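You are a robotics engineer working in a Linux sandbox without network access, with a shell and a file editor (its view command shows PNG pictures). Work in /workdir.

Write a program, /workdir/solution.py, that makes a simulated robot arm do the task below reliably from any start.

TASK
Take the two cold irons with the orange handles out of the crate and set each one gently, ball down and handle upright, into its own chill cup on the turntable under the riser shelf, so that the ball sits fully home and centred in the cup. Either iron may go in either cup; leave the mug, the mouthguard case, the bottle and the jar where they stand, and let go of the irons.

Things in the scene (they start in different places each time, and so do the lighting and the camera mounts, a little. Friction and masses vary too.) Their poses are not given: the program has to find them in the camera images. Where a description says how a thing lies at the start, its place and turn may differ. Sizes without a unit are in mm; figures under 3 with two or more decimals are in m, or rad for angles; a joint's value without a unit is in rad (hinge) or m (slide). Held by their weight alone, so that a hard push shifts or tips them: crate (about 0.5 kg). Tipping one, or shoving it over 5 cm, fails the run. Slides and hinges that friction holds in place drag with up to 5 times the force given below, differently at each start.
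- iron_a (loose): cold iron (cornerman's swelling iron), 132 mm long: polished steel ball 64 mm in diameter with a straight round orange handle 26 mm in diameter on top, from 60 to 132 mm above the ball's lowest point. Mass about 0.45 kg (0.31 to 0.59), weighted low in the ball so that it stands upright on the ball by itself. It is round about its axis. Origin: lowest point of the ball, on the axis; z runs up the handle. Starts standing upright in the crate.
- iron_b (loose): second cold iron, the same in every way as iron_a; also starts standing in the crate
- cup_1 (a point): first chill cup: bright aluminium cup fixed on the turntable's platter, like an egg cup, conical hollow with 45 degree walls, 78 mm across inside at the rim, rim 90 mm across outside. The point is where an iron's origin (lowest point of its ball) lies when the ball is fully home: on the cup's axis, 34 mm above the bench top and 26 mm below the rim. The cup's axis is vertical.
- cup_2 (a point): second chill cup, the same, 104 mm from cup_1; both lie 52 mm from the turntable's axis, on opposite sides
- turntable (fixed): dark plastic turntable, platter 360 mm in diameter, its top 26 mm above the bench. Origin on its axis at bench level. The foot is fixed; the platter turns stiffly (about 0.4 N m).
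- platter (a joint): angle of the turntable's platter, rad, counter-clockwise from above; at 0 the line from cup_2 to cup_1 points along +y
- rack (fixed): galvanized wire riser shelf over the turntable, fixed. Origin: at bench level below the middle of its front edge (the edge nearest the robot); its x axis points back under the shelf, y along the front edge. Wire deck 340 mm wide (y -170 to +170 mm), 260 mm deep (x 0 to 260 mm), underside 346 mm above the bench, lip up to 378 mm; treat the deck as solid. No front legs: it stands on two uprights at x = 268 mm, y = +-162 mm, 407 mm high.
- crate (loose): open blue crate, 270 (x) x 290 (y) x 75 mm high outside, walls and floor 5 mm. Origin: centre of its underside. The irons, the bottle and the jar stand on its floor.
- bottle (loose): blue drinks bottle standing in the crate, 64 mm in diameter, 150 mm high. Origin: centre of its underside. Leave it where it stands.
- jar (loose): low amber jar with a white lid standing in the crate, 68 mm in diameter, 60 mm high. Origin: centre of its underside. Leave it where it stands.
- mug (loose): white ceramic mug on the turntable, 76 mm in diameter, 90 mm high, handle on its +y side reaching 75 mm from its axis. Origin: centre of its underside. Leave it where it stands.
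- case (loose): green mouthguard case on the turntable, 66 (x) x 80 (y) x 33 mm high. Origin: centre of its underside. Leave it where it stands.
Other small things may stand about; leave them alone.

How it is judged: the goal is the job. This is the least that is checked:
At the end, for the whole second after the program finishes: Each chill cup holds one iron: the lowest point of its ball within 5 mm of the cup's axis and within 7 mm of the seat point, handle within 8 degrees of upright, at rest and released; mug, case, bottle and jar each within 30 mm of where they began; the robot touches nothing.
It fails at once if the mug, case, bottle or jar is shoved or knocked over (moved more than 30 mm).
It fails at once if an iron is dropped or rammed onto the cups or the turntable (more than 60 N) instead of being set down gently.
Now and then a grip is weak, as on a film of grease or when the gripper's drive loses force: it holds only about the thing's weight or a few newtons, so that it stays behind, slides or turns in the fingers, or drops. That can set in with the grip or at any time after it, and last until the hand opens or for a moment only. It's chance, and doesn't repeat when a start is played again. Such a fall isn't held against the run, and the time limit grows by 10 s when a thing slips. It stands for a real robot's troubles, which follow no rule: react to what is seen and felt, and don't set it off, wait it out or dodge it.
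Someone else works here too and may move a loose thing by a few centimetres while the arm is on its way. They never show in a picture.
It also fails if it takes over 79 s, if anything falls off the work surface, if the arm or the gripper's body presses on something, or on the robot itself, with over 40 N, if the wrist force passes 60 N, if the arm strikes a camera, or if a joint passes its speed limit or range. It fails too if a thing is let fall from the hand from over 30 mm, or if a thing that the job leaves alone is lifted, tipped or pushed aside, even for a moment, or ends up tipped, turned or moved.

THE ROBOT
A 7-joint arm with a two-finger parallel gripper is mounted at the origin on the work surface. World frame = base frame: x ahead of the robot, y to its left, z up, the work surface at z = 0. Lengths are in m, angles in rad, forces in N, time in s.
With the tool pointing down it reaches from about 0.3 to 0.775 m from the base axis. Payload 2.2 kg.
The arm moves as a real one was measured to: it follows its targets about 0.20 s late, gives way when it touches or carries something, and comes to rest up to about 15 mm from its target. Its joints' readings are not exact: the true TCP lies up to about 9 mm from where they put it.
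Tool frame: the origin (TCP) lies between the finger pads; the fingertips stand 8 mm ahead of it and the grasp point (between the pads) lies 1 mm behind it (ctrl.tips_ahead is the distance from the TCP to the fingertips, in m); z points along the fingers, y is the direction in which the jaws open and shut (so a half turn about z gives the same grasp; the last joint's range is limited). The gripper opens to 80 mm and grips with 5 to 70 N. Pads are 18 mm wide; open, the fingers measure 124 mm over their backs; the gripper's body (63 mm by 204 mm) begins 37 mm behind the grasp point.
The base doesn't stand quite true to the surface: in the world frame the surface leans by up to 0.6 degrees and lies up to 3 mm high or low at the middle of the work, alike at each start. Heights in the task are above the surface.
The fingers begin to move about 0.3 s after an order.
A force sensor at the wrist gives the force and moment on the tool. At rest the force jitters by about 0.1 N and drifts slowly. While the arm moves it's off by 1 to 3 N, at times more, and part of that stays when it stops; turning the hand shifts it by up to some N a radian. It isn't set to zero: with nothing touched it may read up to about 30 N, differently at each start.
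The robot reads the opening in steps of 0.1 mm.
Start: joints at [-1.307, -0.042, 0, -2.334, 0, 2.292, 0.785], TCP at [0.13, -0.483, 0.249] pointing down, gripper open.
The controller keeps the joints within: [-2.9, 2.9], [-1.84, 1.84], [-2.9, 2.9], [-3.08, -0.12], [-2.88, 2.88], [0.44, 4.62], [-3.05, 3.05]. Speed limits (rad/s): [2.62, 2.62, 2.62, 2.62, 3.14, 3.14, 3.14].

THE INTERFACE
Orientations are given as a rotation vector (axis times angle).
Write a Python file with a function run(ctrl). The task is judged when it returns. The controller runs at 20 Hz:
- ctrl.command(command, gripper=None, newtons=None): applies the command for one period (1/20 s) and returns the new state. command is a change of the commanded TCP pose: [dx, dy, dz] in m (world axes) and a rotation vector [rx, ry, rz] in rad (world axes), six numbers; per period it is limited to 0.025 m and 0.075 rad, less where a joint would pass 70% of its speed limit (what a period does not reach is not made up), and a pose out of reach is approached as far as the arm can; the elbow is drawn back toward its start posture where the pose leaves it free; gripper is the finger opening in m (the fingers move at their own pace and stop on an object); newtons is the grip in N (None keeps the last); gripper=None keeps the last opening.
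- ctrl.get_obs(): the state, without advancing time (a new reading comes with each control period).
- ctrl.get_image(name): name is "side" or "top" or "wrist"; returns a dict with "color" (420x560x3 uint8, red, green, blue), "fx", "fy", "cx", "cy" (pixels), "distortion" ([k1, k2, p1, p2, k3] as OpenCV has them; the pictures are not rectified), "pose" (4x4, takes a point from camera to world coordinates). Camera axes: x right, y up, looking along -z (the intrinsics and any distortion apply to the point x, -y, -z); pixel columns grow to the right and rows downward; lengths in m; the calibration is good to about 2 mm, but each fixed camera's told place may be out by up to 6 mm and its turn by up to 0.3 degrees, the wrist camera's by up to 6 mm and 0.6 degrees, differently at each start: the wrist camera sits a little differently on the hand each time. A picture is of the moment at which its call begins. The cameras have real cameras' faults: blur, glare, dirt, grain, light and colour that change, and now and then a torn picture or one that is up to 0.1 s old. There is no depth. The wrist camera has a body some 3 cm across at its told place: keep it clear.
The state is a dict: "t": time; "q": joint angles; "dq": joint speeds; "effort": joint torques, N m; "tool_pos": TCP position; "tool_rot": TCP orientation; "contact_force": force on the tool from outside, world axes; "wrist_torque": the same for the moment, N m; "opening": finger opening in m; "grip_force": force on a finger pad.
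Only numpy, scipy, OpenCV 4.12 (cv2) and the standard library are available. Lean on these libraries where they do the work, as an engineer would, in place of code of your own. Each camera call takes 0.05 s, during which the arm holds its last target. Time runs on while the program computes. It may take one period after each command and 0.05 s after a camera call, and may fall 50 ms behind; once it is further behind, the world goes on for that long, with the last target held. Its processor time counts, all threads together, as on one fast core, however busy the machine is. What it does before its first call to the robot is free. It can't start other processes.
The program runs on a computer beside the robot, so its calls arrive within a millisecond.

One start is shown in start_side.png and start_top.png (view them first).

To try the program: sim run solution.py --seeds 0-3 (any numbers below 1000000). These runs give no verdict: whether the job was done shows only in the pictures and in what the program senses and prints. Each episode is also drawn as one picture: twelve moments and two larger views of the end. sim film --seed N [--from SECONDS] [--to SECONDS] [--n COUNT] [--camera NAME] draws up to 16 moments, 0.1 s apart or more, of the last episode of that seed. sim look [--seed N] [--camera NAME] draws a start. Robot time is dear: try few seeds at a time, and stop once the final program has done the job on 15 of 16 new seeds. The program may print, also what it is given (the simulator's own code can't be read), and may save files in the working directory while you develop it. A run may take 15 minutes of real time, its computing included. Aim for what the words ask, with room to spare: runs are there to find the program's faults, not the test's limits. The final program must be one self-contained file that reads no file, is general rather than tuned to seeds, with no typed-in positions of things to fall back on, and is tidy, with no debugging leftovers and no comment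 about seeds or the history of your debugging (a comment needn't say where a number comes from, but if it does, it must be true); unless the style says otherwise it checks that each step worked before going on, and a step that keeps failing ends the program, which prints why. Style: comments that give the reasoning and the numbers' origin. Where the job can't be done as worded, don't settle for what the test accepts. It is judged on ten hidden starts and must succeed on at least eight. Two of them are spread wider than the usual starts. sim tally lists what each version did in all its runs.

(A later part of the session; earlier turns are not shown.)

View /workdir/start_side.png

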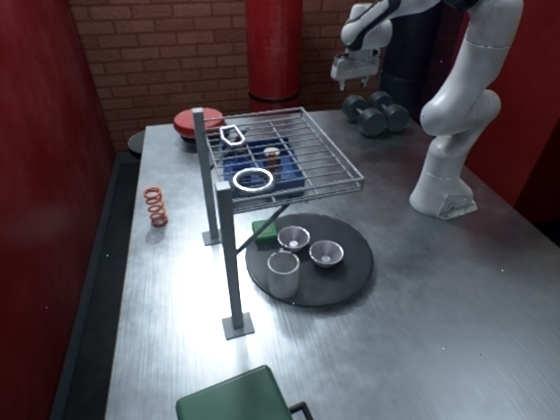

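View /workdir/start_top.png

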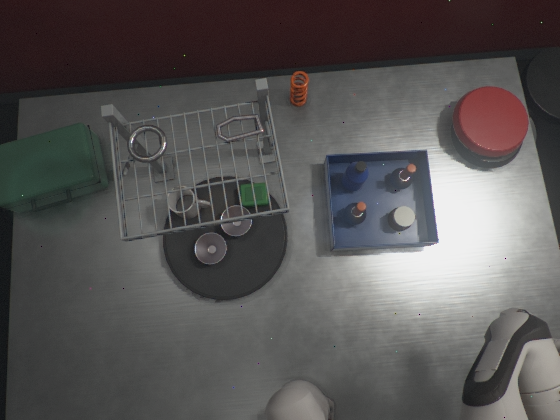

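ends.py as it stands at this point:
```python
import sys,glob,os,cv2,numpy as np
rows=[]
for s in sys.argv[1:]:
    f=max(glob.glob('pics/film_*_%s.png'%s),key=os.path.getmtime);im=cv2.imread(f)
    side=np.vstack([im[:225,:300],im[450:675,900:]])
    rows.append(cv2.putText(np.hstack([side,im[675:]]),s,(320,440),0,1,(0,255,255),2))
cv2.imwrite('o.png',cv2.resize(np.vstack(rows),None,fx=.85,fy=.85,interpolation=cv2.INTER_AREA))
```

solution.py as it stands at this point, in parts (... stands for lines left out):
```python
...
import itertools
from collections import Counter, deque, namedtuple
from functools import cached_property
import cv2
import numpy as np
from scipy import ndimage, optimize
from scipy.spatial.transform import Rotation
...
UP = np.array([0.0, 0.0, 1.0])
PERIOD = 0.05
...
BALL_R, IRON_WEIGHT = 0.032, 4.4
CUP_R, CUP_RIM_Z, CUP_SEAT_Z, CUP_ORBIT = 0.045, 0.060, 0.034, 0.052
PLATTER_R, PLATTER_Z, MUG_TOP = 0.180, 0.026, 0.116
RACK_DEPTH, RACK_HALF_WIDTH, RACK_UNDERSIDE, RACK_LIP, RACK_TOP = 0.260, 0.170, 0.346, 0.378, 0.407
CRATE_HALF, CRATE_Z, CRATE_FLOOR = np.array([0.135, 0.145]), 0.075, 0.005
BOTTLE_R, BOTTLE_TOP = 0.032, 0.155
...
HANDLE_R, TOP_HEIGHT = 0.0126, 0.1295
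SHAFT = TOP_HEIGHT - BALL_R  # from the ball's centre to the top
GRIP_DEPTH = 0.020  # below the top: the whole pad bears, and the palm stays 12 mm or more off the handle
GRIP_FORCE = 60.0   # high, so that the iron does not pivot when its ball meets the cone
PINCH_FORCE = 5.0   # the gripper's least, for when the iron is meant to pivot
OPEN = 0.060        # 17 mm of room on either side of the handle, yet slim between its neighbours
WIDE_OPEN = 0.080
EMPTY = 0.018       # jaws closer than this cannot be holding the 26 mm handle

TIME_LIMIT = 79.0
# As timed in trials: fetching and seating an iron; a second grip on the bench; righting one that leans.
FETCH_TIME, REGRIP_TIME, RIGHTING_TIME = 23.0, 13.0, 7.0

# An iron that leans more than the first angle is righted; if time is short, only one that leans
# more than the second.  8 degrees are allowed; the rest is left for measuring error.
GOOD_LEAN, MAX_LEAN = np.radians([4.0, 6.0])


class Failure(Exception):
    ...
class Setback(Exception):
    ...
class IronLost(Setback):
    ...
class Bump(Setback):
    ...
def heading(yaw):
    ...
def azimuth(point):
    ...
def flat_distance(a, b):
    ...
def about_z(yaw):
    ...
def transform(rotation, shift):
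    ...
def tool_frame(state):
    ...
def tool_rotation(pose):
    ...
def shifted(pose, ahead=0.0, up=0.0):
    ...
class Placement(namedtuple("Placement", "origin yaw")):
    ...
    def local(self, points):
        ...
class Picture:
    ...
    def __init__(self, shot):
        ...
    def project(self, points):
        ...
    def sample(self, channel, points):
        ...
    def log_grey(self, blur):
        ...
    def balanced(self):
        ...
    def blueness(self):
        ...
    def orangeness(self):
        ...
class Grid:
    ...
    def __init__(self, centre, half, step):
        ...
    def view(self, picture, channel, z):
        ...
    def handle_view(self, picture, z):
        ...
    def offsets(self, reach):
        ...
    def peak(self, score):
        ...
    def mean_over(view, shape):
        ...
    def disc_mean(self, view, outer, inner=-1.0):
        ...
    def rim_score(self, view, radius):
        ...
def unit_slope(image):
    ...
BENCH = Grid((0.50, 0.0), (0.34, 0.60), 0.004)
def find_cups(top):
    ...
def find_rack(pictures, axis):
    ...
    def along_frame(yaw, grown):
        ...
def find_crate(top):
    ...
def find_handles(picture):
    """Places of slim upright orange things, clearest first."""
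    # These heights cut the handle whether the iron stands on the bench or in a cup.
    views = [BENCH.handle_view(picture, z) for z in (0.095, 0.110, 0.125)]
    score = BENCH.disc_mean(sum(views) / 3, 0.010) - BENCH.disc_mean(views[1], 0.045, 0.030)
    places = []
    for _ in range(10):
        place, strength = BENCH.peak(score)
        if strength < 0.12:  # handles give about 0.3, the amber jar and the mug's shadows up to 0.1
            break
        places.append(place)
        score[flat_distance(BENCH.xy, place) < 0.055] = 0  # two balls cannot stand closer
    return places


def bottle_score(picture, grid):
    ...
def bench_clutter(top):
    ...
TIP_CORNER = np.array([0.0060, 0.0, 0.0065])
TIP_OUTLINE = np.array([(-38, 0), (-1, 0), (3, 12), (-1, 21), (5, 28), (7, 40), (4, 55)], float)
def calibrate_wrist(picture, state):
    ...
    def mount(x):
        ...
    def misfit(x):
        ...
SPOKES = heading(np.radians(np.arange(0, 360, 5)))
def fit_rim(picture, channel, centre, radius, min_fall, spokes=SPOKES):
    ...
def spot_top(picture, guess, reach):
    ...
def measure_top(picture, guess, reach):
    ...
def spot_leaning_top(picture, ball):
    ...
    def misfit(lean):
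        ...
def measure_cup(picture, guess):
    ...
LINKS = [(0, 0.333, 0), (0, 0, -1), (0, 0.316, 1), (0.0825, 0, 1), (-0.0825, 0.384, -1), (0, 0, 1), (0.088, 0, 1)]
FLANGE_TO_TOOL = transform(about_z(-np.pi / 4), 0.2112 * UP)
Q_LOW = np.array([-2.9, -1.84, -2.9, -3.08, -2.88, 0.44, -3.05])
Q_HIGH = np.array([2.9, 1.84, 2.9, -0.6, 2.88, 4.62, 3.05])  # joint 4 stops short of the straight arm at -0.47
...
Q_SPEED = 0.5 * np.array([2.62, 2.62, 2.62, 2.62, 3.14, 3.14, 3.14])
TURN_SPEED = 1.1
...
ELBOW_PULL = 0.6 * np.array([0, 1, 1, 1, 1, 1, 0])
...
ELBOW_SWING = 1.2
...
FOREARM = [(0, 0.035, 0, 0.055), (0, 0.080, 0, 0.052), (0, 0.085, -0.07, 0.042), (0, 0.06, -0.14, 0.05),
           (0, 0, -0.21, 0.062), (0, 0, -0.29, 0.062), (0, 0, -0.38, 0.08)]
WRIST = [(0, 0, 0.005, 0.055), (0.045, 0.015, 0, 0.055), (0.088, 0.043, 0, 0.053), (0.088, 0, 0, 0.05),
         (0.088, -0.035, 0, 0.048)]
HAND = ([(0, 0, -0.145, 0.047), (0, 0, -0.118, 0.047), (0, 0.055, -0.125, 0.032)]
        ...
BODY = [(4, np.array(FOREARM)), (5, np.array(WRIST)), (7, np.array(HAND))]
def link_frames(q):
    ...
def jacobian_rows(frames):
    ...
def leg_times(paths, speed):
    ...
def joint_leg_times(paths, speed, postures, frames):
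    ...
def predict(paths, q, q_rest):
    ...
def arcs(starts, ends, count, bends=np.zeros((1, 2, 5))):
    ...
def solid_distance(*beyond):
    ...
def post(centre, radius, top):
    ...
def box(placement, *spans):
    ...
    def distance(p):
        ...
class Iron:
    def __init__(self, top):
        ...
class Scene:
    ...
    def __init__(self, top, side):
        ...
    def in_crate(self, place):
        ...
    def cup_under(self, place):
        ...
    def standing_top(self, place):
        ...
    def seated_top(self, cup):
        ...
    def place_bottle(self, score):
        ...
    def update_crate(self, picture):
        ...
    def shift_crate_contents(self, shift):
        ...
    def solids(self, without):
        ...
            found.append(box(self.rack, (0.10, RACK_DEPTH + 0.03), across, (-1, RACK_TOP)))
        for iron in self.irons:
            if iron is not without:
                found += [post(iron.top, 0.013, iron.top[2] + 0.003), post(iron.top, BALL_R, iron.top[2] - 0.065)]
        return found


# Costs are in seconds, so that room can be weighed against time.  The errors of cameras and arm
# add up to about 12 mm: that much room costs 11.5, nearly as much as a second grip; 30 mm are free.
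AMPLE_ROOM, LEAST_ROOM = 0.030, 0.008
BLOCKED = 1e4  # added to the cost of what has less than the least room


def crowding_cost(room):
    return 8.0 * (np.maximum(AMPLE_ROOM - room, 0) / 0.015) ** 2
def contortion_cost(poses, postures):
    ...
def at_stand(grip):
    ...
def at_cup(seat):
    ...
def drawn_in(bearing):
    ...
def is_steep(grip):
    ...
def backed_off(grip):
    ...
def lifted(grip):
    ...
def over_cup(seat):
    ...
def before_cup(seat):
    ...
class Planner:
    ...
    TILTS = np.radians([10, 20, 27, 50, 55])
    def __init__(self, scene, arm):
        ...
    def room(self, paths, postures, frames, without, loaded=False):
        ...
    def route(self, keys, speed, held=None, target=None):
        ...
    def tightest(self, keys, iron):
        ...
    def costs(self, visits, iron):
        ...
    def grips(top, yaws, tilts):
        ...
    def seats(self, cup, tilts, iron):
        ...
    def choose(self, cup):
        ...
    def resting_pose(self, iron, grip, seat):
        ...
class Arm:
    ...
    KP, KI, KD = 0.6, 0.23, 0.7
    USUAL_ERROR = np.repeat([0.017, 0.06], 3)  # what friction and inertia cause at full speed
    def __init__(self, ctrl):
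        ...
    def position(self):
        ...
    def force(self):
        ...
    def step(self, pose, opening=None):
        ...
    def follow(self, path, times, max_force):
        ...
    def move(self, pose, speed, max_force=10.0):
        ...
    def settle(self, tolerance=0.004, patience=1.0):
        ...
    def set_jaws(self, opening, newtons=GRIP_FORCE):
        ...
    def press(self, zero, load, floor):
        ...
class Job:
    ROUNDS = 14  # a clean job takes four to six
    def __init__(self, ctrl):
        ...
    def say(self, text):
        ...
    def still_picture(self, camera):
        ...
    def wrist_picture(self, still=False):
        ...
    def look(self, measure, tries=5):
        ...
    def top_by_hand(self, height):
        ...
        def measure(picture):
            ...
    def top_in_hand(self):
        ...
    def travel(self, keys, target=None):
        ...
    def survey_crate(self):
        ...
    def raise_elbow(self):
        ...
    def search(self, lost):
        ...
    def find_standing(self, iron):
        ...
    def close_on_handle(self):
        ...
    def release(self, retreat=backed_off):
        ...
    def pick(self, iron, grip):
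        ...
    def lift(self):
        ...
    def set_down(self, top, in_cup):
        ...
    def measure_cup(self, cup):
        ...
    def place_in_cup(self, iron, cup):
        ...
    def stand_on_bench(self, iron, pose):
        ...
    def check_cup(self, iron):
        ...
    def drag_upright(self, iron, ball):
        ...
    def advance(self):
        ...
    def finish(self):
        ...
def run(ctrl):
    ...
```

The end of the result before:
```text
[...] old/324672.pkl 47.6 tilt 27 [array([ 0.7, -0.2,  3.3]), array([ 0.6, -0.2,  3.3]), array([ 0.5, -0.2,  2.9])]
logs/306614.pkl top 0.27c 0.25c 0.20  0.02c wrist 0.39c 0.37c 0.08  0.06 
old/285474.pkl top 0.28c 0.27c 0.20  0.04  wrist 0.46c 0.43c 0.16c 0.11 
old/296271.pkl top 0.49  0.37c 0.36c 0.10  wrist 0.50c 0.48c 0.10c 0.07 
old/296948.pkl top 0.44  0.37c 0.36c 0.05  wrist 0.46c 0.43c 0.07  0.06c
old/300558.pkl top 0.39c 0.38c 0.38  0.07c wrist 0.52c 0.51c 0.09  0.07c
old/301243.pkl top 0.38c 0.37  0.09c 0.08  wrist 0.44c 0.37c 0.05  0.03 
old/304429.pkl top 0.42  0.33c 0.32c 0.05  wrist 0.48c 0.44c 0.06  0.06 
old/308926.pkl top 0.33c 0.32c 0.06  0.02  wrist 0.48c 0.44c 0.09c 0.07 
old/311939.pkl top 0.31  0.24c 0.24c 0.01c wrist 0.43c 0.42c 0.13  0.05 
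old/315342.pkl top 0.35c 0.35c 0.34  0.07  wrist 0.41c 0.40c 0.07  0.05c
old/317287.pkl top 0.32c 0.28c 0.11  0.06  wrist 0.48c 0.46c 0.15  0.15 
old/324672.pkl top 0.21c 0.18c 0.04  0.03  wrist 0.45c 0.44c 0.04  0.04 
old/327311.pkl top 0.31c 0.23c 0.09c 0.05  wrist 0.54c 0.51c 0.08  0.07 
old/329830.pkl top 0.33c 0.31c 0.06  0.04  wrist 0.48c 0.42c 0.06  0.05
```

```bash
cd /workdir && sed -i "s/# handles give about 0.3, the amber jar and the mug's shadows up to 0.1/# handles give 0.2 to 0.5, the amber jar and the like seldom over 0.1/" solution.py && awk 'length>120' solution.py; sim run solution.py --seeds 105,108-111; python3 ends.py 108 109 110 111
```

View /workdir/o.png

```text
seed 105: ran (47.96 s, 0.36 s of it while the program computed)
  peaks (forces smoothed over 0.04 s; joint_speed as a share of its limit): {'wrist_N': 8.09, 'joint_speed': 0.57}
  printed:
      3.1 s  taking the iron at (0.471, -0.130), tilt 50 degrees, to cup 1
     25.9 s  iron in cup 1 leans 1.6 degrees
     25.9 s  taking the iron at (0.542, -0.200), tilt 50 degrees, to cup 2
     46.7 s  iron in cup 2 leans 0.5 degrees
     46.7 s  both irons are home
seed 108: ran (48.13 s, 0.53 s of it while the program computed)
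  peaks (forces smoothed over 0.04 s; joint_speed as a share of its limit): {'wrist_N': 9.28, 'joint_speed': 0.69}
  printed:
      3.0 s  taking the iron at (0.569, -0.263), tilt 50 degrees, to cup 1
     23.8 s  iron in cup 1 leans 0.7 degrees
     23.9 s  taking the iron at (0.609, -0.341), tilt 27 degrees, to cup 2
     46.8 s  iron in cup 2 leans 0.8 degrees
     46.8 s  both irons are home
seed 109: ran (47.42 s, 0.42 s of it while the program computed)
  peaks (forces smoothed over 0.04 s; joint_speed as a share of its limit): {'wrist_N': 9.84, 'joint_speed': 0.64}
  printed:
      4.3 s  taking the iron at (0.492, 0.365), tilt 55 degrees, to cup 1
     25.0 s  iron in cup 1 leans 1.0 degrees
     25.1 s  taking the iron at (0.601, 0.229), tilt 20 degrees, to cup 2
     46.1 s  iron in cup 2 leans 1.7 degrees
     46.1 s  both irons are home
seed 110: ran (46.78 s, 0.68 s of it while the program computed)
  peaks (forces smoothed over 0.04 s; joint_speed as a share of its limit): {'wrist_N': 6.69, 'joint_speed': 0.53}
  printed:
      4.5 s  taking the iron at (0.513, 0.233), tilt 50 degrees, to cup 1
     24.6 s  iron in cup 1 leans 0.1 degrees
     24.7 s  taking the iron at (0.488, 0.349), tilt 50 degrees, to cup 2
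     45.5 s  iron in cup 2 leans 0.8 degrees
     45.5 s  both irons are home
seed 111: ran (51.54 s, 0.74 s of it while the program computed)
  peaks (forces smoothed over 0.04 s; joint_speed as a share of its limit): {'wrist_N': 6.61, 'joint_speed': 0.7}
  printed:
      3.5 s  taking the iron at (0.570, -0.240), tilt 50 degrees, to cup 1
     25.3 s  iron in cup 1 leans 1.8 degrees
     25.3 s  taking the iron at (0.643, -0.144), tilt 27 degrees, to cup 2
     50.2 s  iron in cup 2 leans 1.1 degrees
     50.2 s  both irons are home
seed 105 drawn, picture: /workdir/pics/film_55_105.png
seed 108 drawn, picture: /workdir/pics/film_55_108.png
seed 109 drawn, picture: /workdir/pics/film_55_109.png
seed 110 drawn, picture: /workdir/pics/film_55_110.png
seed 111 drawn, picture: /workdir/pics/film_55_111.png
5 run
```

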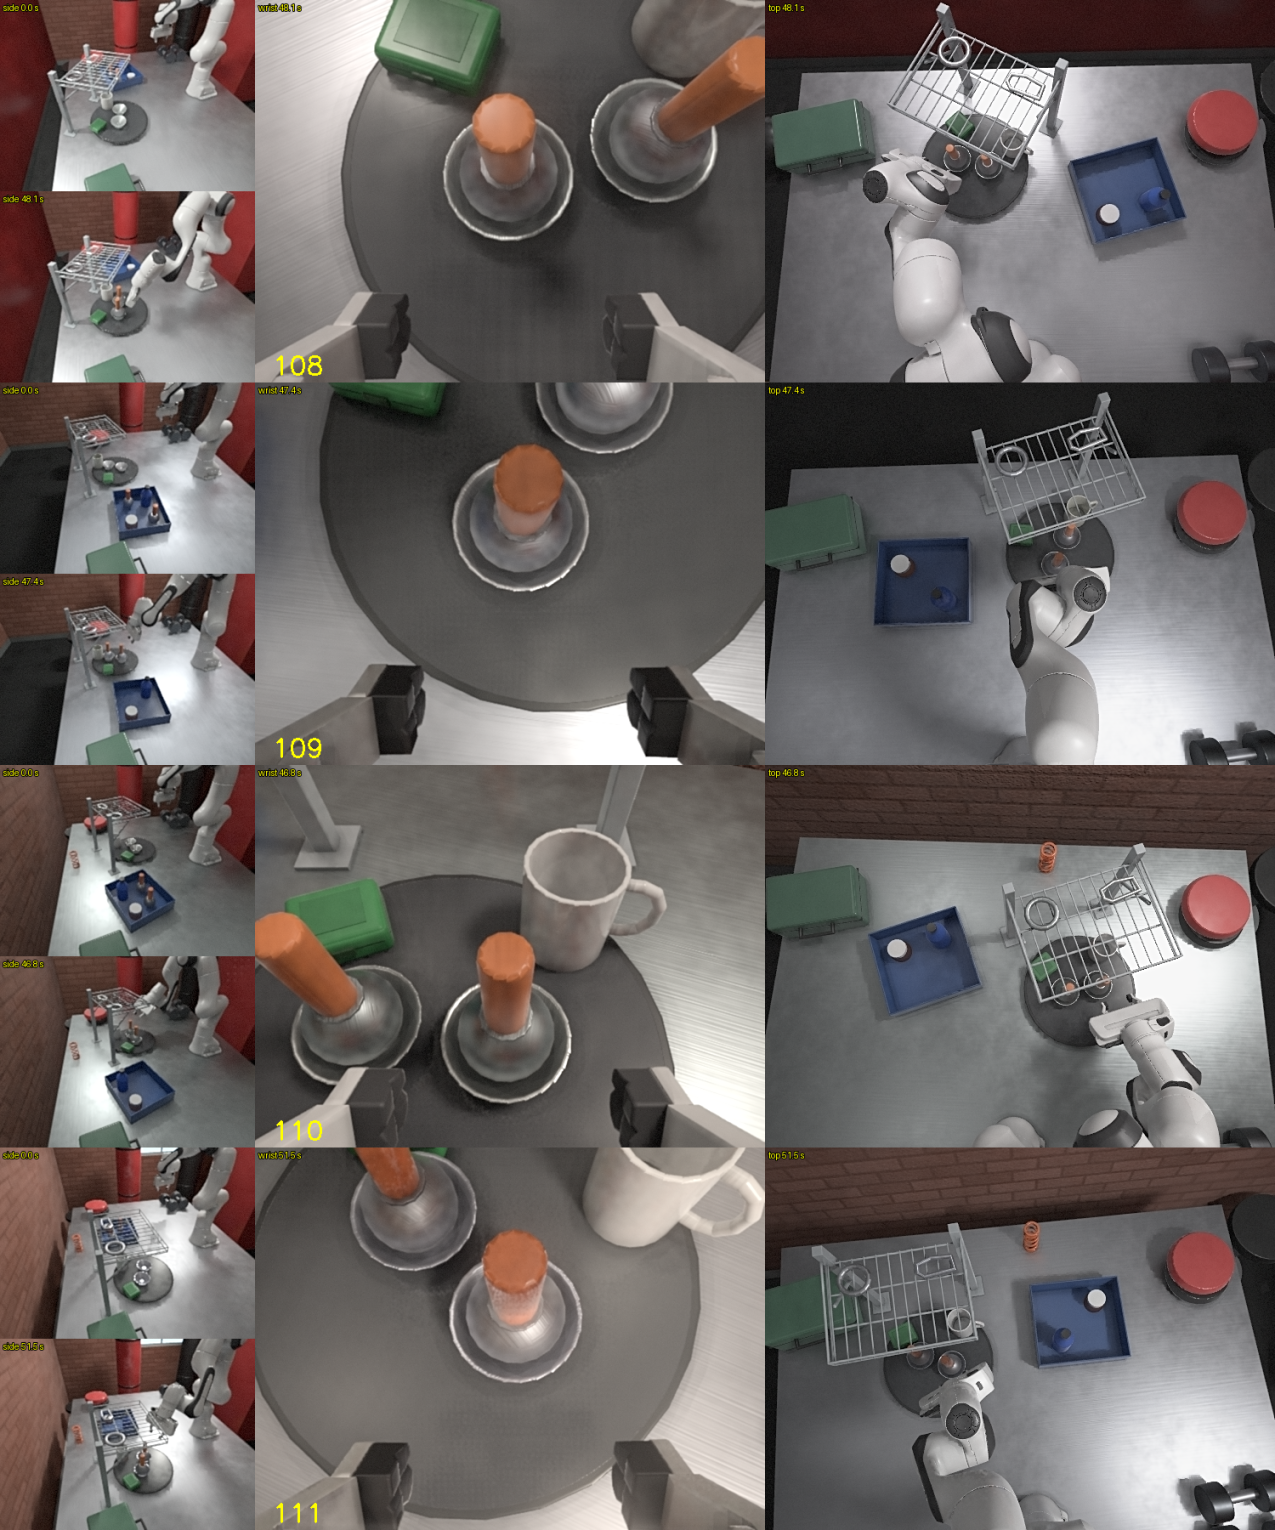

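```bash
cd /workdir && sim run solution.py --seeds 112-115; python3 ends.py 112 113 114 115
```

View /workdir/o.png

```text
seed 112: ran (43.46 s, 0.41 s of it while the program computed)
  peaks (forces smoothed over 0.04 s; joint_speed as a share of its limit): {'wrist_N': 6.83, 'joint_speed': 0.59}
  printed:
      3.6 s  taking the iron at (0.669, -0.195), tilt 50 degrees, to cup 1
     21.9 s  iron in cup 1 leans 0.9 degrees
     21.9 s  taking the iron at (0.572, -0.332), tilt 50 degrees, to cup 2
     42.2 s  iron in cup 2 leans 0.9 degrees
     42.2 s  both irons are home
seed 113: ran (64.49 s, 1.04 s of it while the program computed)
  peaks (forces smoothed over 0.04 s; joint_speed as a share of its limit): {'wrist_N': 10.09, 'joint_speed': 0.7}
  printed:
      3.8 s  taking the iron at (0.688, -0.111), tilt 10 degrees, to the bench
     21.1 s  taking the iron at (0.320, 0.528), tilt 50 degrees, to cup 1
     39.8 s  iron in cup 1 leans 0.4 degrees
     39.8 s  taking the iron at (0.590, -0.115), tilt 27 degrees, to cup 2
     63.2 s  iron in cup 2 leans 0.4 degrees
     63.2 s  both irons are home
seed 114: ran (73.81 s, 0.76 s of it while the program computed)
  peaks (forces smoothed over 0.04 s; joint_speed as a share of its limit): {'wrist_N': 7.58, 'joint_speed': 0.6}
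  printed:
      4.4 s  taking the iron at (0.423, 0.135), tilt 50 degrees, to cup 1
     24.7 s  iron in cup 1 leans 4.2 degrees
     31.7 s  iron in cup 1 leans 0.8 degrees
     31.8 s  taking the iron at (0.525, 0.261), tilt 10 degrees, to the bench
     49.6 s  taking the iron at (0.296, 0.424), tilt 50 degrees, to cup 2
     72.5 s  iron in cup 2 leans 1.2 degrees
     72.5 s  both irons are home
seed 115: ran (46.12 s, 0.37 s of it while the program computed)
  peaks (forces smoothed over 0.04 s; joint_speed as a share of its limit): {'wrist_N': 5.71, 'joint_speed': 0.63}
  printed:
      4.5 s  taking the iron at (0.481, 0.340), tilt 50 degrees, to cup 1
     23.6 s  iron in cup 1 leans 1.5 degrees
     23.6 s  taking the iron at (0.563, 0.403), tilt 55 degrees, to cup 2
     44.8 s  iron in cup 2 leans 1.8 degrees
     44.8 s  both irons are home
seed 112 drawn, picture: /workdir/pics/film_59_112.png
seed 113 drawn, picture: /workdir/pics/film_59_113.png
seed 114 drawn, picture: /workdir/pics/film_59_114.png
seed 115 drawn, picture: /workdir/pics/film_59_115.png
4 run
```

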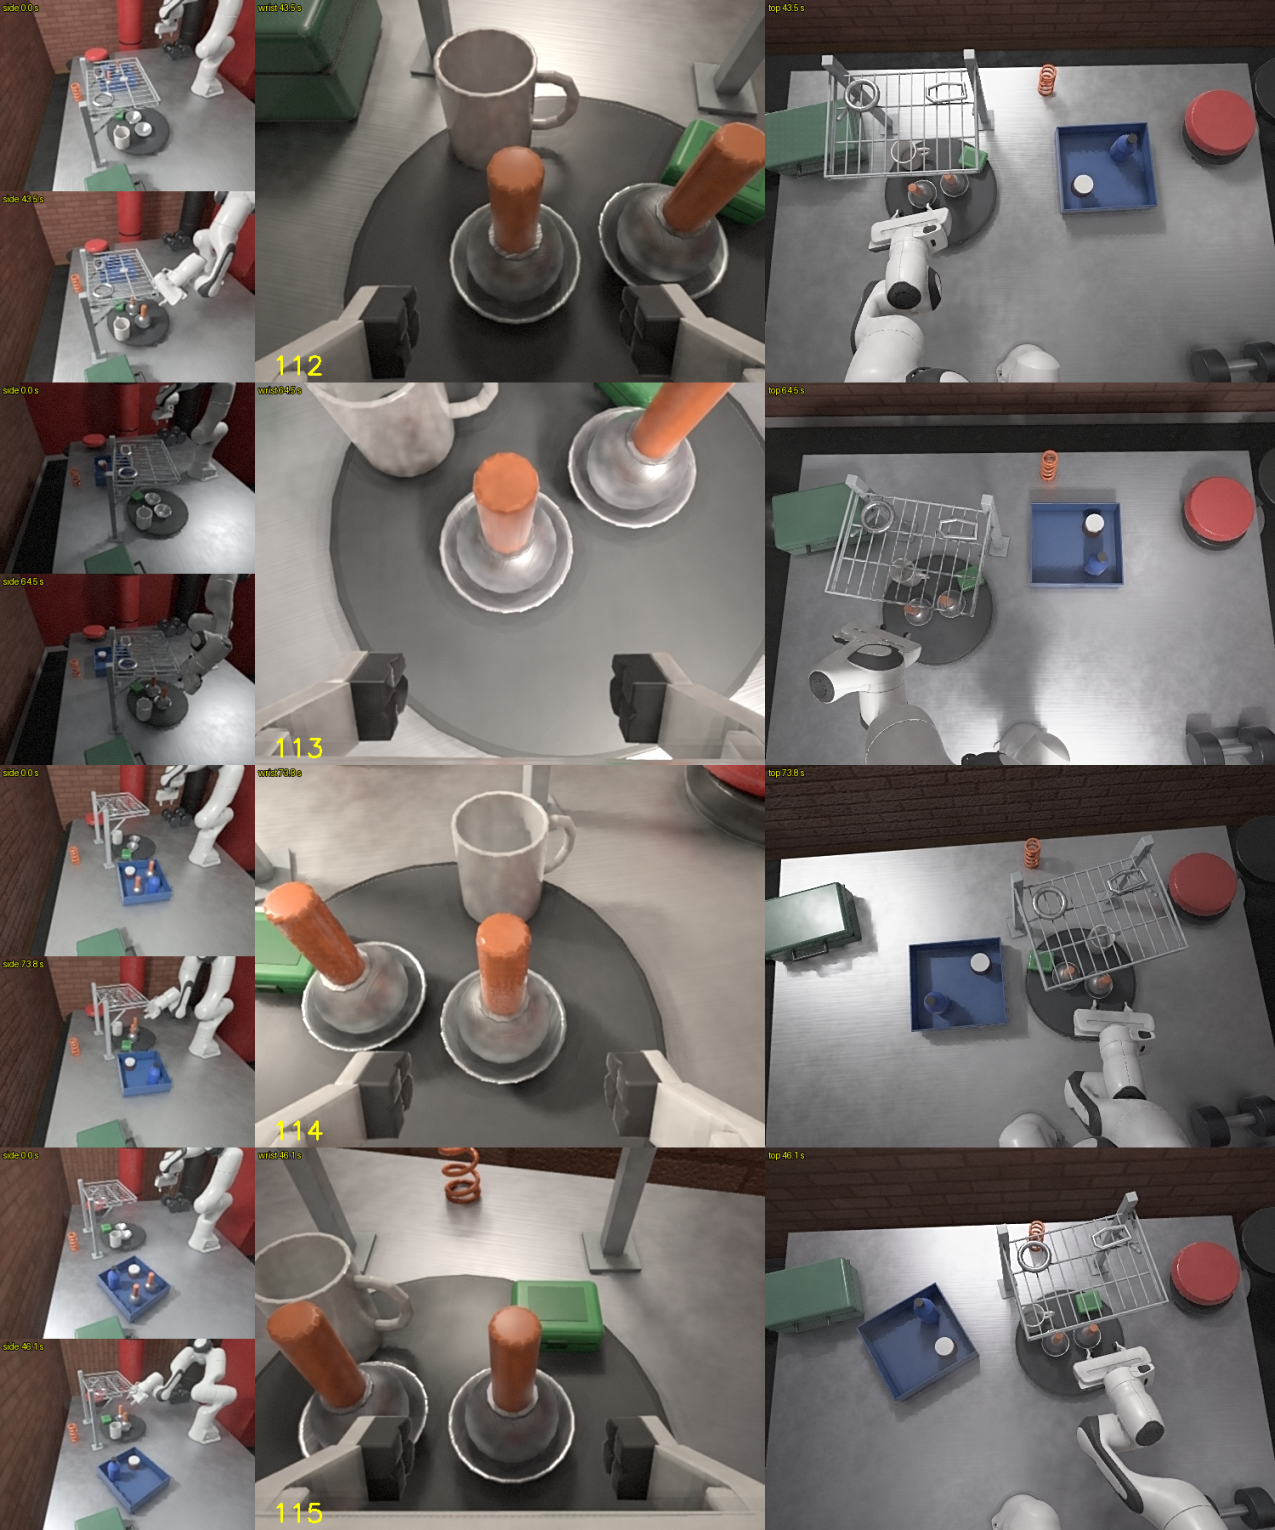

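```bash
cd /workdir && cp solution.py v15.py && python3 - <<'E'
import ast
s=old=open('solution.py').read()
def rep(a,b):
    global s
    assert s.count(a)==1,a
    s=s.replace(a,b)
rep('''# As timed in trials: fetching and seating an iron; a second grip on the bench; righting one that leans.
''','''# About what it took in trials to fetch and seat an iron, and to right one that leans.  A second grip
# on the bench took 17 s but is charged less, as losing time is better than a tight squeeze.
''')
rep('''# Costs are in seconds, so that room can be weighed against time.  The errors of cameras and arm
# add up to about 12 mm: that much room costs 11.5, nearly as much as a second grip; 30 mm are free.''',
'''# Costs are in seconds, so that room can be weighed against time.  The errors of cameras and arm add
# up to about 12 mm: that much room is charged 11.5, nearly as much as a second grip; 30 mm are free.''')
assert ast.dump(ast.parse(s))==ast.dump(ast.parse(old))
open('solution.py','w').write(s)
E
sed -n 25,56p solution.py; sim run solution.py --seeds 116-119; python3 ends.py 116 117 118 119
```

View /workdir/o.png

```text
PERIOD = 0.05

# Sizes from the task description.
BALL_R, IRON_WEIGHT = 0.032, 4.4
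CUP_R, CUP_RIM_Z, CUP_SEAT_Z, CUP_ORBIT = 0.045, 0.060, 0.034, 0.052
PLATTER_R, PLATTER_Z, MUG_TOP = 0.180, 0.026, 0.116
RACK_DEPTH, RACK_HALF_WIDTH, RACK_UNDERSIDE, RACK_LIP, RACK_TOP = 0.260, 0.170, 0.346, 0.378, 0.407
CRATE_HALF, CRATE_Z, CRATE_FLOOR = np.array([0.135, 0.145]), 0.075, 0.005
BOTTLE_R, BOTTLE_TOP = 0.032, 0.155

# An iron is located by its "top", the centre of the handle's upper outline.  The
# handle is faceted and chamfered, so in wrist pictures that outline measures a
# little less than the stated 13 mm radius and 132 mm height.
HANDLE_R, TOP_HEIGHT = 0.0126, 0.1295
SHAFT = TOP_HEIGHT - BALL_R  # from the ball's centre to the top

GRIP_DEPTH = 0.020  # below the top: the whole pad bears, and the palm stays 12 mm or more off the handle
GRIP_FORCE = 60.0   # high, so that the iron does not pivot when its ball meets the cone
PINCH_FORCE = 5.0   # the gripper's least, for when the iron is meant to pivot
OPEN = 0.060        # 17 mm of room on either side of the handle, yet slim between its neighbours
WIDE_OPEN = 0.080
EMPTY = 0.018       # jaws closer than this cannot be holding the 26 mm handle

TIME_LIMIT = 79.0
# About what it took in trials to fetch and seat an iron, and to right one that leans.  A second grip
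# on the bench took 17 s but is charged less, as losing time is better than a tight squeeze.
FETCH_TIME, REGRIP_TIME, RIGHTING_TIME = 23.0, 13.0, 7.0

# An iron that leans more than the first angle is righted; if time is short, only one that leans
# more than the second.  8 degrees are allowed; the rest is left for measuring error.
GOOD_LEAN, MAX_LEAN = np.radians([4.0, 6.0])

seed 116: ran (64.23 s, 0.48 s of it while the program computed)
  peaks (forces smoothed over 0.04 s; joint_speed as a share of its limit): {'wrist_N': 6.78, 'joint_speed': 0.61}
  printed:
      3.4 s  taking the iron at (0.509, -0.147), tilt 50 degrees, to cup 1
     25.9 s  iron in cup 1 leans 1.5 degrees
     26.0 s  taking the iron at (0.499, -0.022), tilt 20 degrees, to the bench
     42.2 s  taking the iron at (0.360, 0.248), tilt 50 degrees, to cup 2
     62.9 s  iron in cup 2 leans 0.6 degrees
     62.9 s  both irons are home
seed 117: ran (47.29 s, 0.39 s of it while the program computed)
  peaks (forces smoothed over 0.04 s; joint_speed as a share of its limit): {'wrist_N': 7.42, 'joint_speed': 0.56}
  printed:
      3.4 s  taking the iron at (0.450, -0.234), tilt 50 degrees, to cup 1
     23.7 s  iron in cup 1 leans 1.7 degrees
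     23.8 s  taking the iron at (0.560, -0.203), tilt 50 degrees, to cup 2
     46.0 s  iron in cup 2 leans 2.4 degrees
     46.0 s  both irons are home
seed 118: ran (43.54 s, 0.34 s of it while the program computed)
  peaks (forces smoothed over 0.04 s; joint_speed as a share of its limit): {'wrist_N': 6.74, 'joint_speed': 0.54}
  printed:
      4.1 s  taking the iron at (0.413, 0.180), tilt 50 degrees, to cup 1
     23.9 s  iron in cup 1 leans 2.2 degrees
     23.9 s  taking the iron at (0.496, 0.146), tilt 50 degrees, to cup 2
     42.2 s  iron in cup 2 leans 1.2 degrees
     42.2 s  both irons are home
seed 119: ran (44.46 s, 0.61 s of it while the program computed)
  peaks (forces smoothed over 0.04 s; joint_speed as a share of its limit): {'wrist_N': 6.8, 'joint_speed': 0.55}
  printed:
      3.5 s  taking the iron at (0.540, -0.234), tilt 50 degrees, to cup 1
     22.4 s  iron in cup 1 leans 1.0 degrees
     22.4 s  taking the iron at (0.636, -0.242), tilt 50 degrees, to cup 2
     43.2 s  iron in cup 2 leans 0.3 degrees
     43.2 s  both irons are home
seed 116 drawn, picture: /workdir/pics/film_63_116.png
seed 117 drawn, picture: /workdir/pics/film_63_117.png
seed 118 drawn, picture: /workdir/pics/film_63_118.png
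seed 119 drawn, picture: /workdir/pics/film_63_119.png
4 run
```

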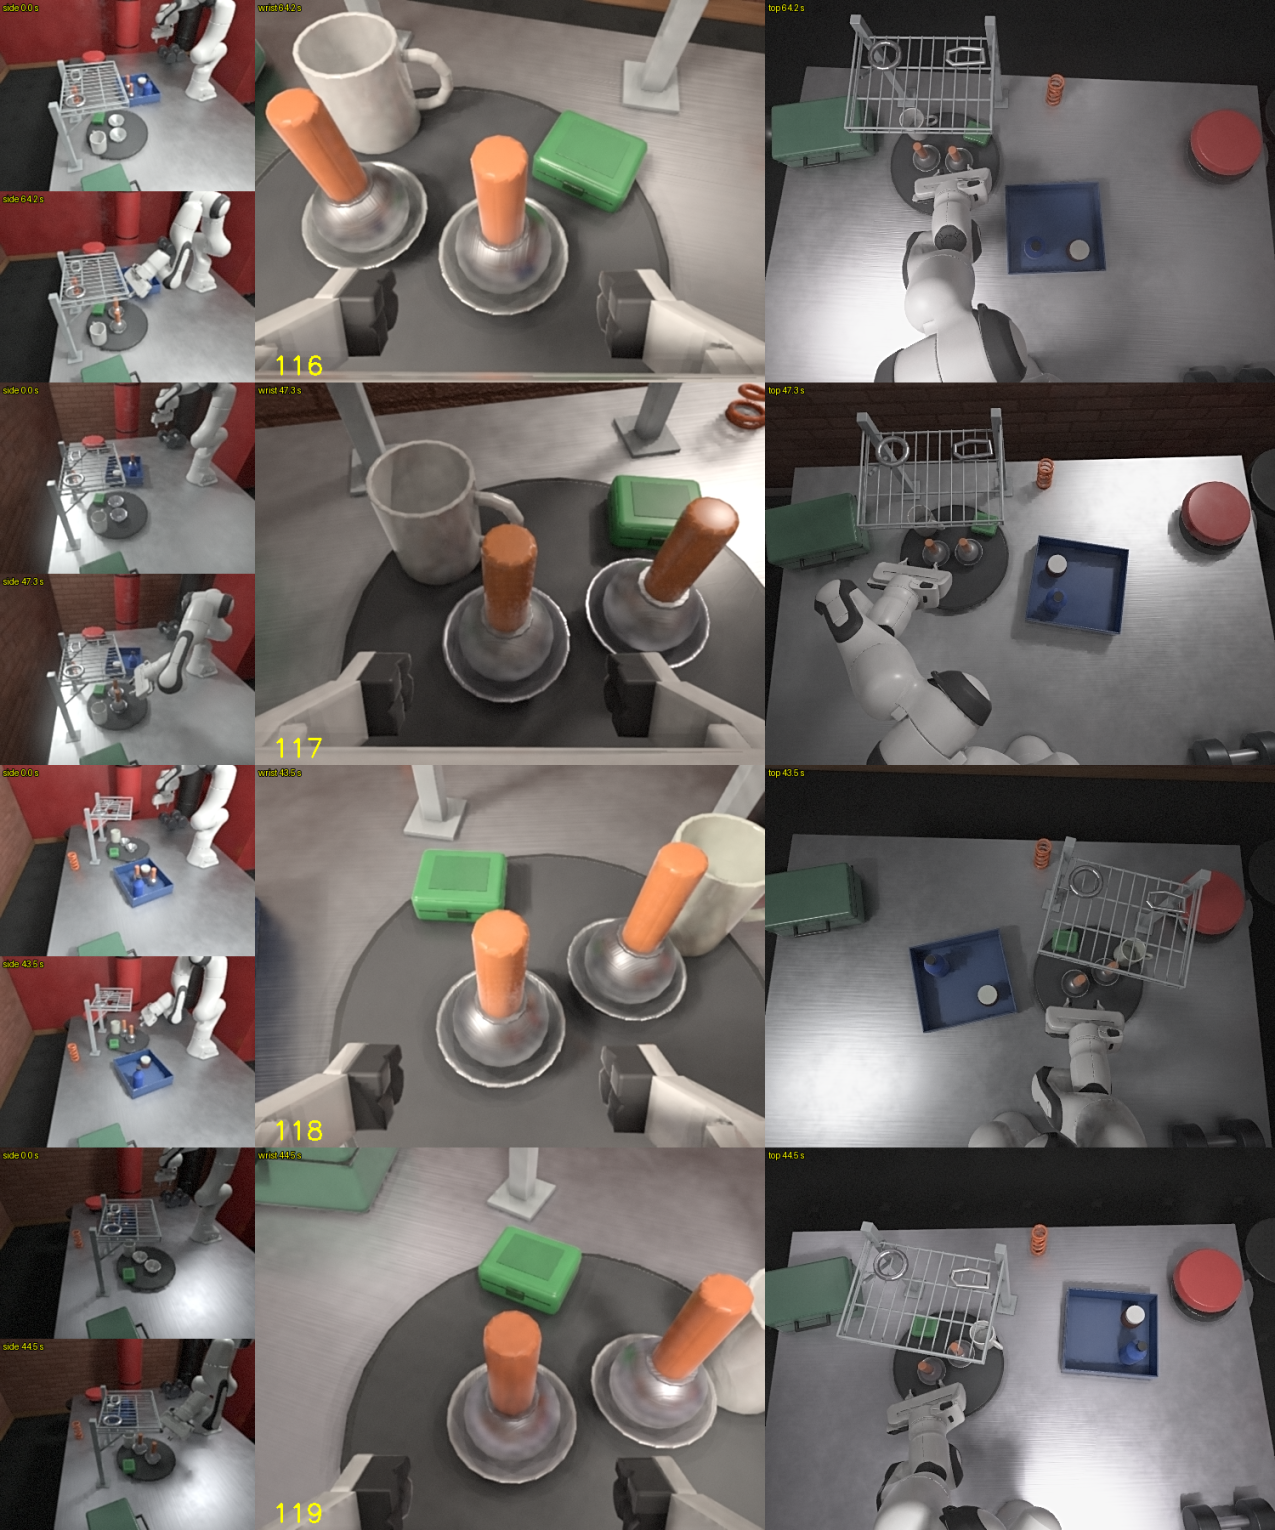

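```bash
cd /workdir && sim run solution.py --seeds 120-123; python3 ends.py 120 121 122 123; sim tally | tail -12
```

View /workdir/o.png

```text
seed 120: ran (65.0 s, 0.5 s of it while the program computed)
  peaks (forces smoothed over 0.04 s; joint_speed as a share of its limit): {'wrist_N': 9.34, 'joint_speed': 0.56}
  printed:
      3.8 s  taking the iron at (0.666, -0.173), tilt 50 degrees, to cup 1
     24.2 s  iron in cup 1 leans 1.8 degrees
     24.4 s  taking the iron at (0.631, -0.053), tilt 10 degrees, to the bench
     42.1 s  taking the iron at (0.508, -0.324), tilt 50 degrees, to cup 2
     63.7 s  iron in cup 2 leans 0.7 degrees
     63.7 s  both irons are home
seed 121: ran (45.35 s, 0.35 s of it while the program computed)
  peaks (forces smoothed over 0.04 s; joint_speed as a share of its limit): {'wrist_N': 7.91, 'joint_speed': 0.7}
  printed:
      3.2 s  taking the iron at (0.571, -0.226), tilt 50 degrees, to cup 1
     22.7 s  iron in cup 1 leans 1.3 degrees
     22.8 s  taking the iron at (0.566, -0.314), tilt 20 degrees, to cup 2
     44.0 s  iron in cup 2 leans 1.1 degrees
     44.0 s  both irons are home
seed 122: ran (66.57 s, 1.02 s of it while the program computed)
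  peaks (forces smoothed over 0.04 s; joint_speed as a share of its limit): {'wrist_N': 14.1, 'joint_speed': 0.68}
  printed:
      3.6 s  taking the iron at (0.531, -0.337), tilt 50 degrees, to cup 1
     27.2 s  the iron is not in the cup
     34.2 s  the iron is not in the cup
     41.1 s  iron in cup 1 leans 3.0 degrees
     41.2 s  taking the iron at (0.615, -0.212), tilt 27 degrees, to cup 2
     65.3 s  iron in cup 2 leans 1.3 degrees
     65.3 s  both irons are home
seed 123: ran (46.89 s, 0.49 s of it while the program computed)
  peaks (forces smoothed over 0.04 s; joint_speed as a share of its limit): {'wrist_N': 8.2, 'joint_speed': 0.54}
  printed:
      4.2 s  taking the iron at (0.513, 0.040), tilt 50 degrees, to cup 1
     24.3 s  iron in cup 1 leans 1.5 degrees
     24.4 s  taking the iron at (0.558, 0.148), tilt 27 degrees, to cup 2
     45.6 s  iron in cup 2 leans 1.5 degrees
     45.6 s  both irons are home
seed 120 drawn, picture: /workdir/pics/film_67_120.png
seed 121 drawn, picture: /workdir/pics/film_67_121.png
seed 122 drawn, picture: /workdir/pics/film_67_122.png
seed 123 drawn, picture: /workdir/pics/film_67_123.png
4 run
version 6, e2.py: 1 runs, on seeds 0; peak wrist force 2 N, highest fall 0 mm, largest shift of a thing to be left alone 0 mm
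version 7, dev.py: 4 runs, on seeds 0,3-5; peak wrist force 8 N, highest fall 0 mm, largest shift of a thing to be left alone 0 mm
version 8, dev.py: 6 runs, on seeds 0,6-9,11; peak wrist force 9 N, highest fall 0 mm, largest shift of a thing to be left alone 0 mm
version 9, dev.py: 6 runs, on seeds 6,10-14; peak wrist force 9 N, highest fall 0 mm, largest shift of a thing to be left alone 0 mm
version 10, dev.py: 3 runs, on seeds 10,13-14; peak wrist force 8 N, highest fall 102 mm, largest shift of a thing to be left alone 0 mm
version 11, dev.py: 2 runs, on seeds 6,10; peak wrist force 18 N, highest fall 53 mm, largest shift of a thing to be left alone 2 mm
version 12, dev.py: 1 runs, on seeds 6; peak wrist force 8 N, highest fall 69 mm, largest shift of a thing to be left alone 2 mm
version 13, dev.py: 1 runs, on seeds 10; peak wrist force 8 N, highest fall 0 mm, largest shift of a thing to be left alone 0 mm
version 14, solution.py: 8 runs, on seeds 100-107; peak wrist force 8 N, highest fall 0 mm, largest shift of a thing to be left alone 0 mm
version 15, dev.py: 1 runs, on seeds 105; peak wrist force 8 N, highest fall 0 mm, largest shift of a thing to be left alone 0 mm
version 16, solution.py: 9 runs, on seeds 105,108-115; peak wrist force 10 N, highest fall 0 mm, largest shift of a thing to be left alone 0 mm
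version 17, solution.py as it stands: 8 runs, on seeds 116-123; peak wrist force 14 N, highest fall 0 mm, largest shift of a thing to be left alone 0 mm
```

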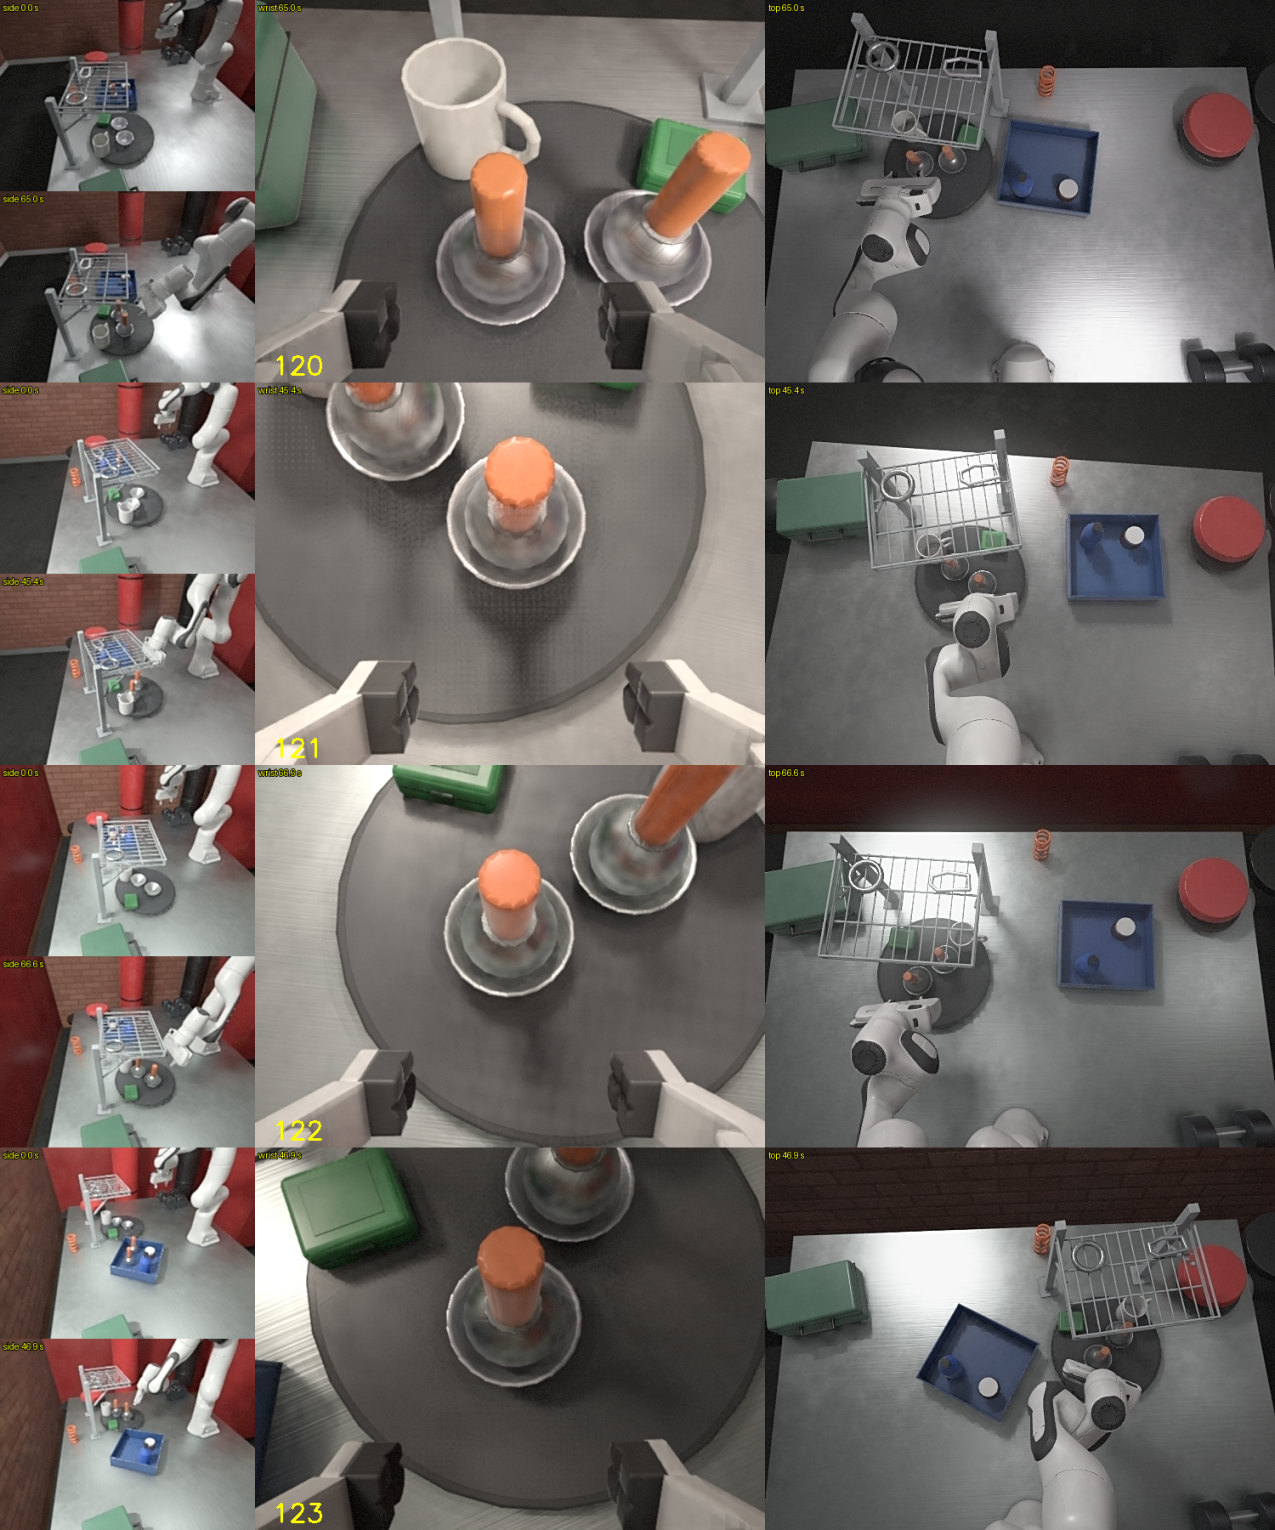

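```bash
cd /workdir && sim film --seed 122 --from 18.2 --to 40.9 --n 16 --camera wrist; cp $(ls -t pics/part_* | head -1) o.png;  sim film --seed 122 --from 14 --to 64 --n 16 --camera side; cp $(ls -t pics/part_* | head -1) o2.png
```

View /workdir/o.png

View /workdir/o2.png

```text
picture: /workdir/pics/part_3_122.png
picture: /workdir/pics/part_4_122.png
```

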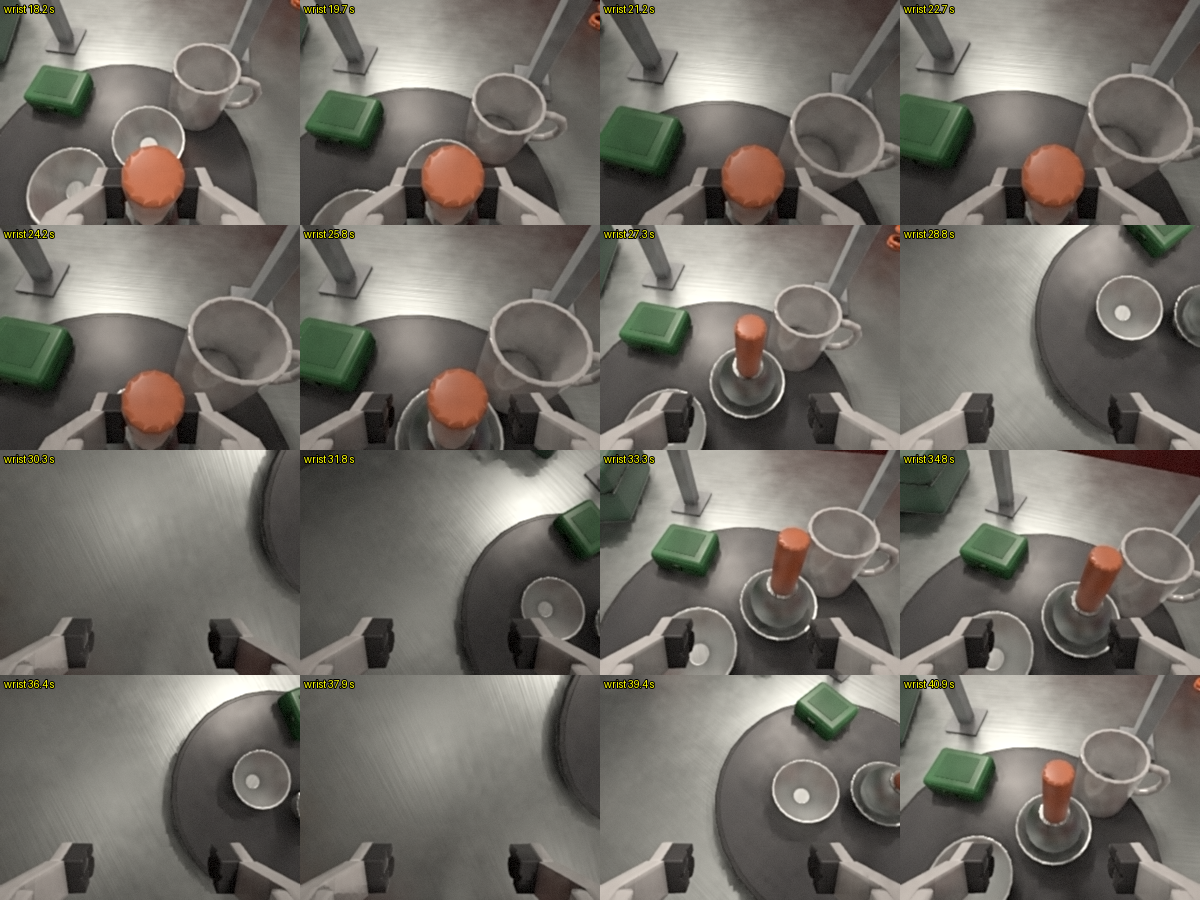

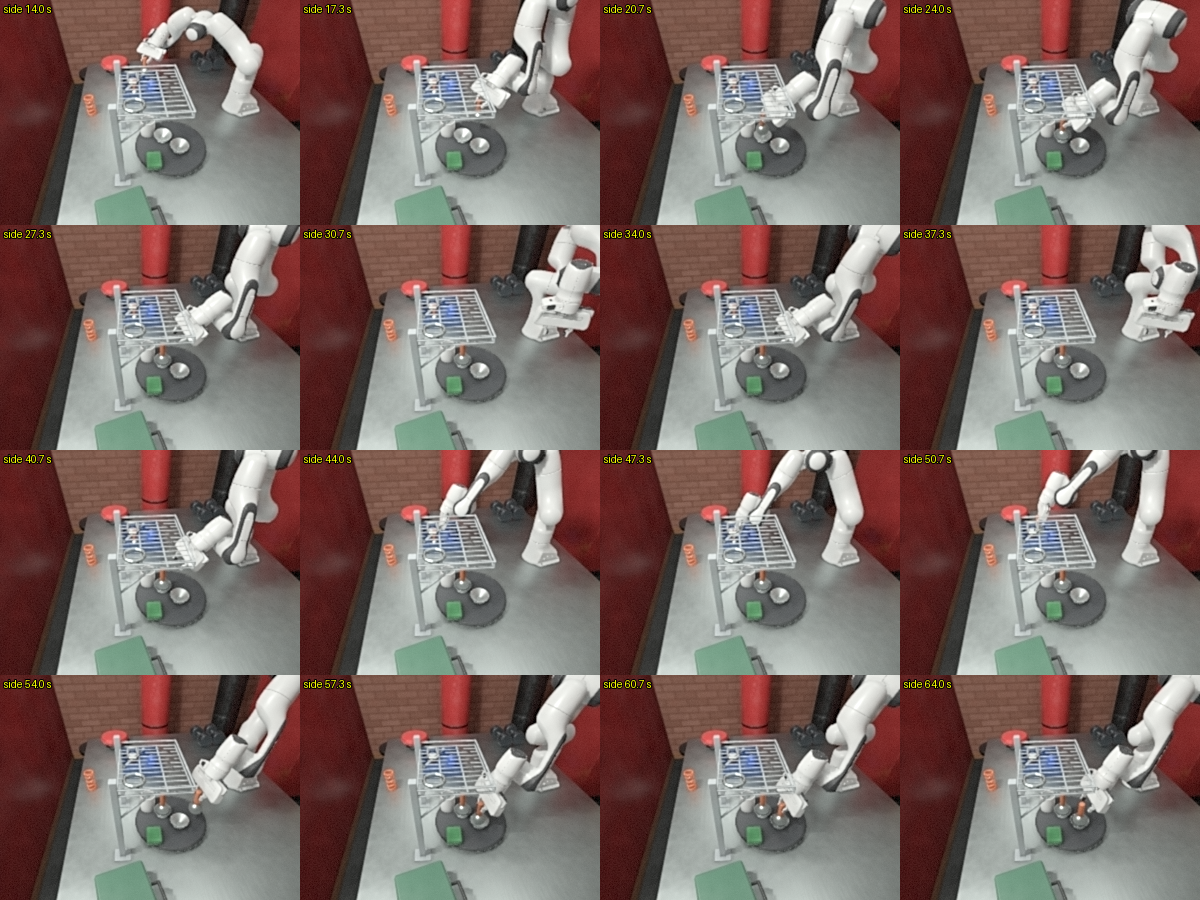

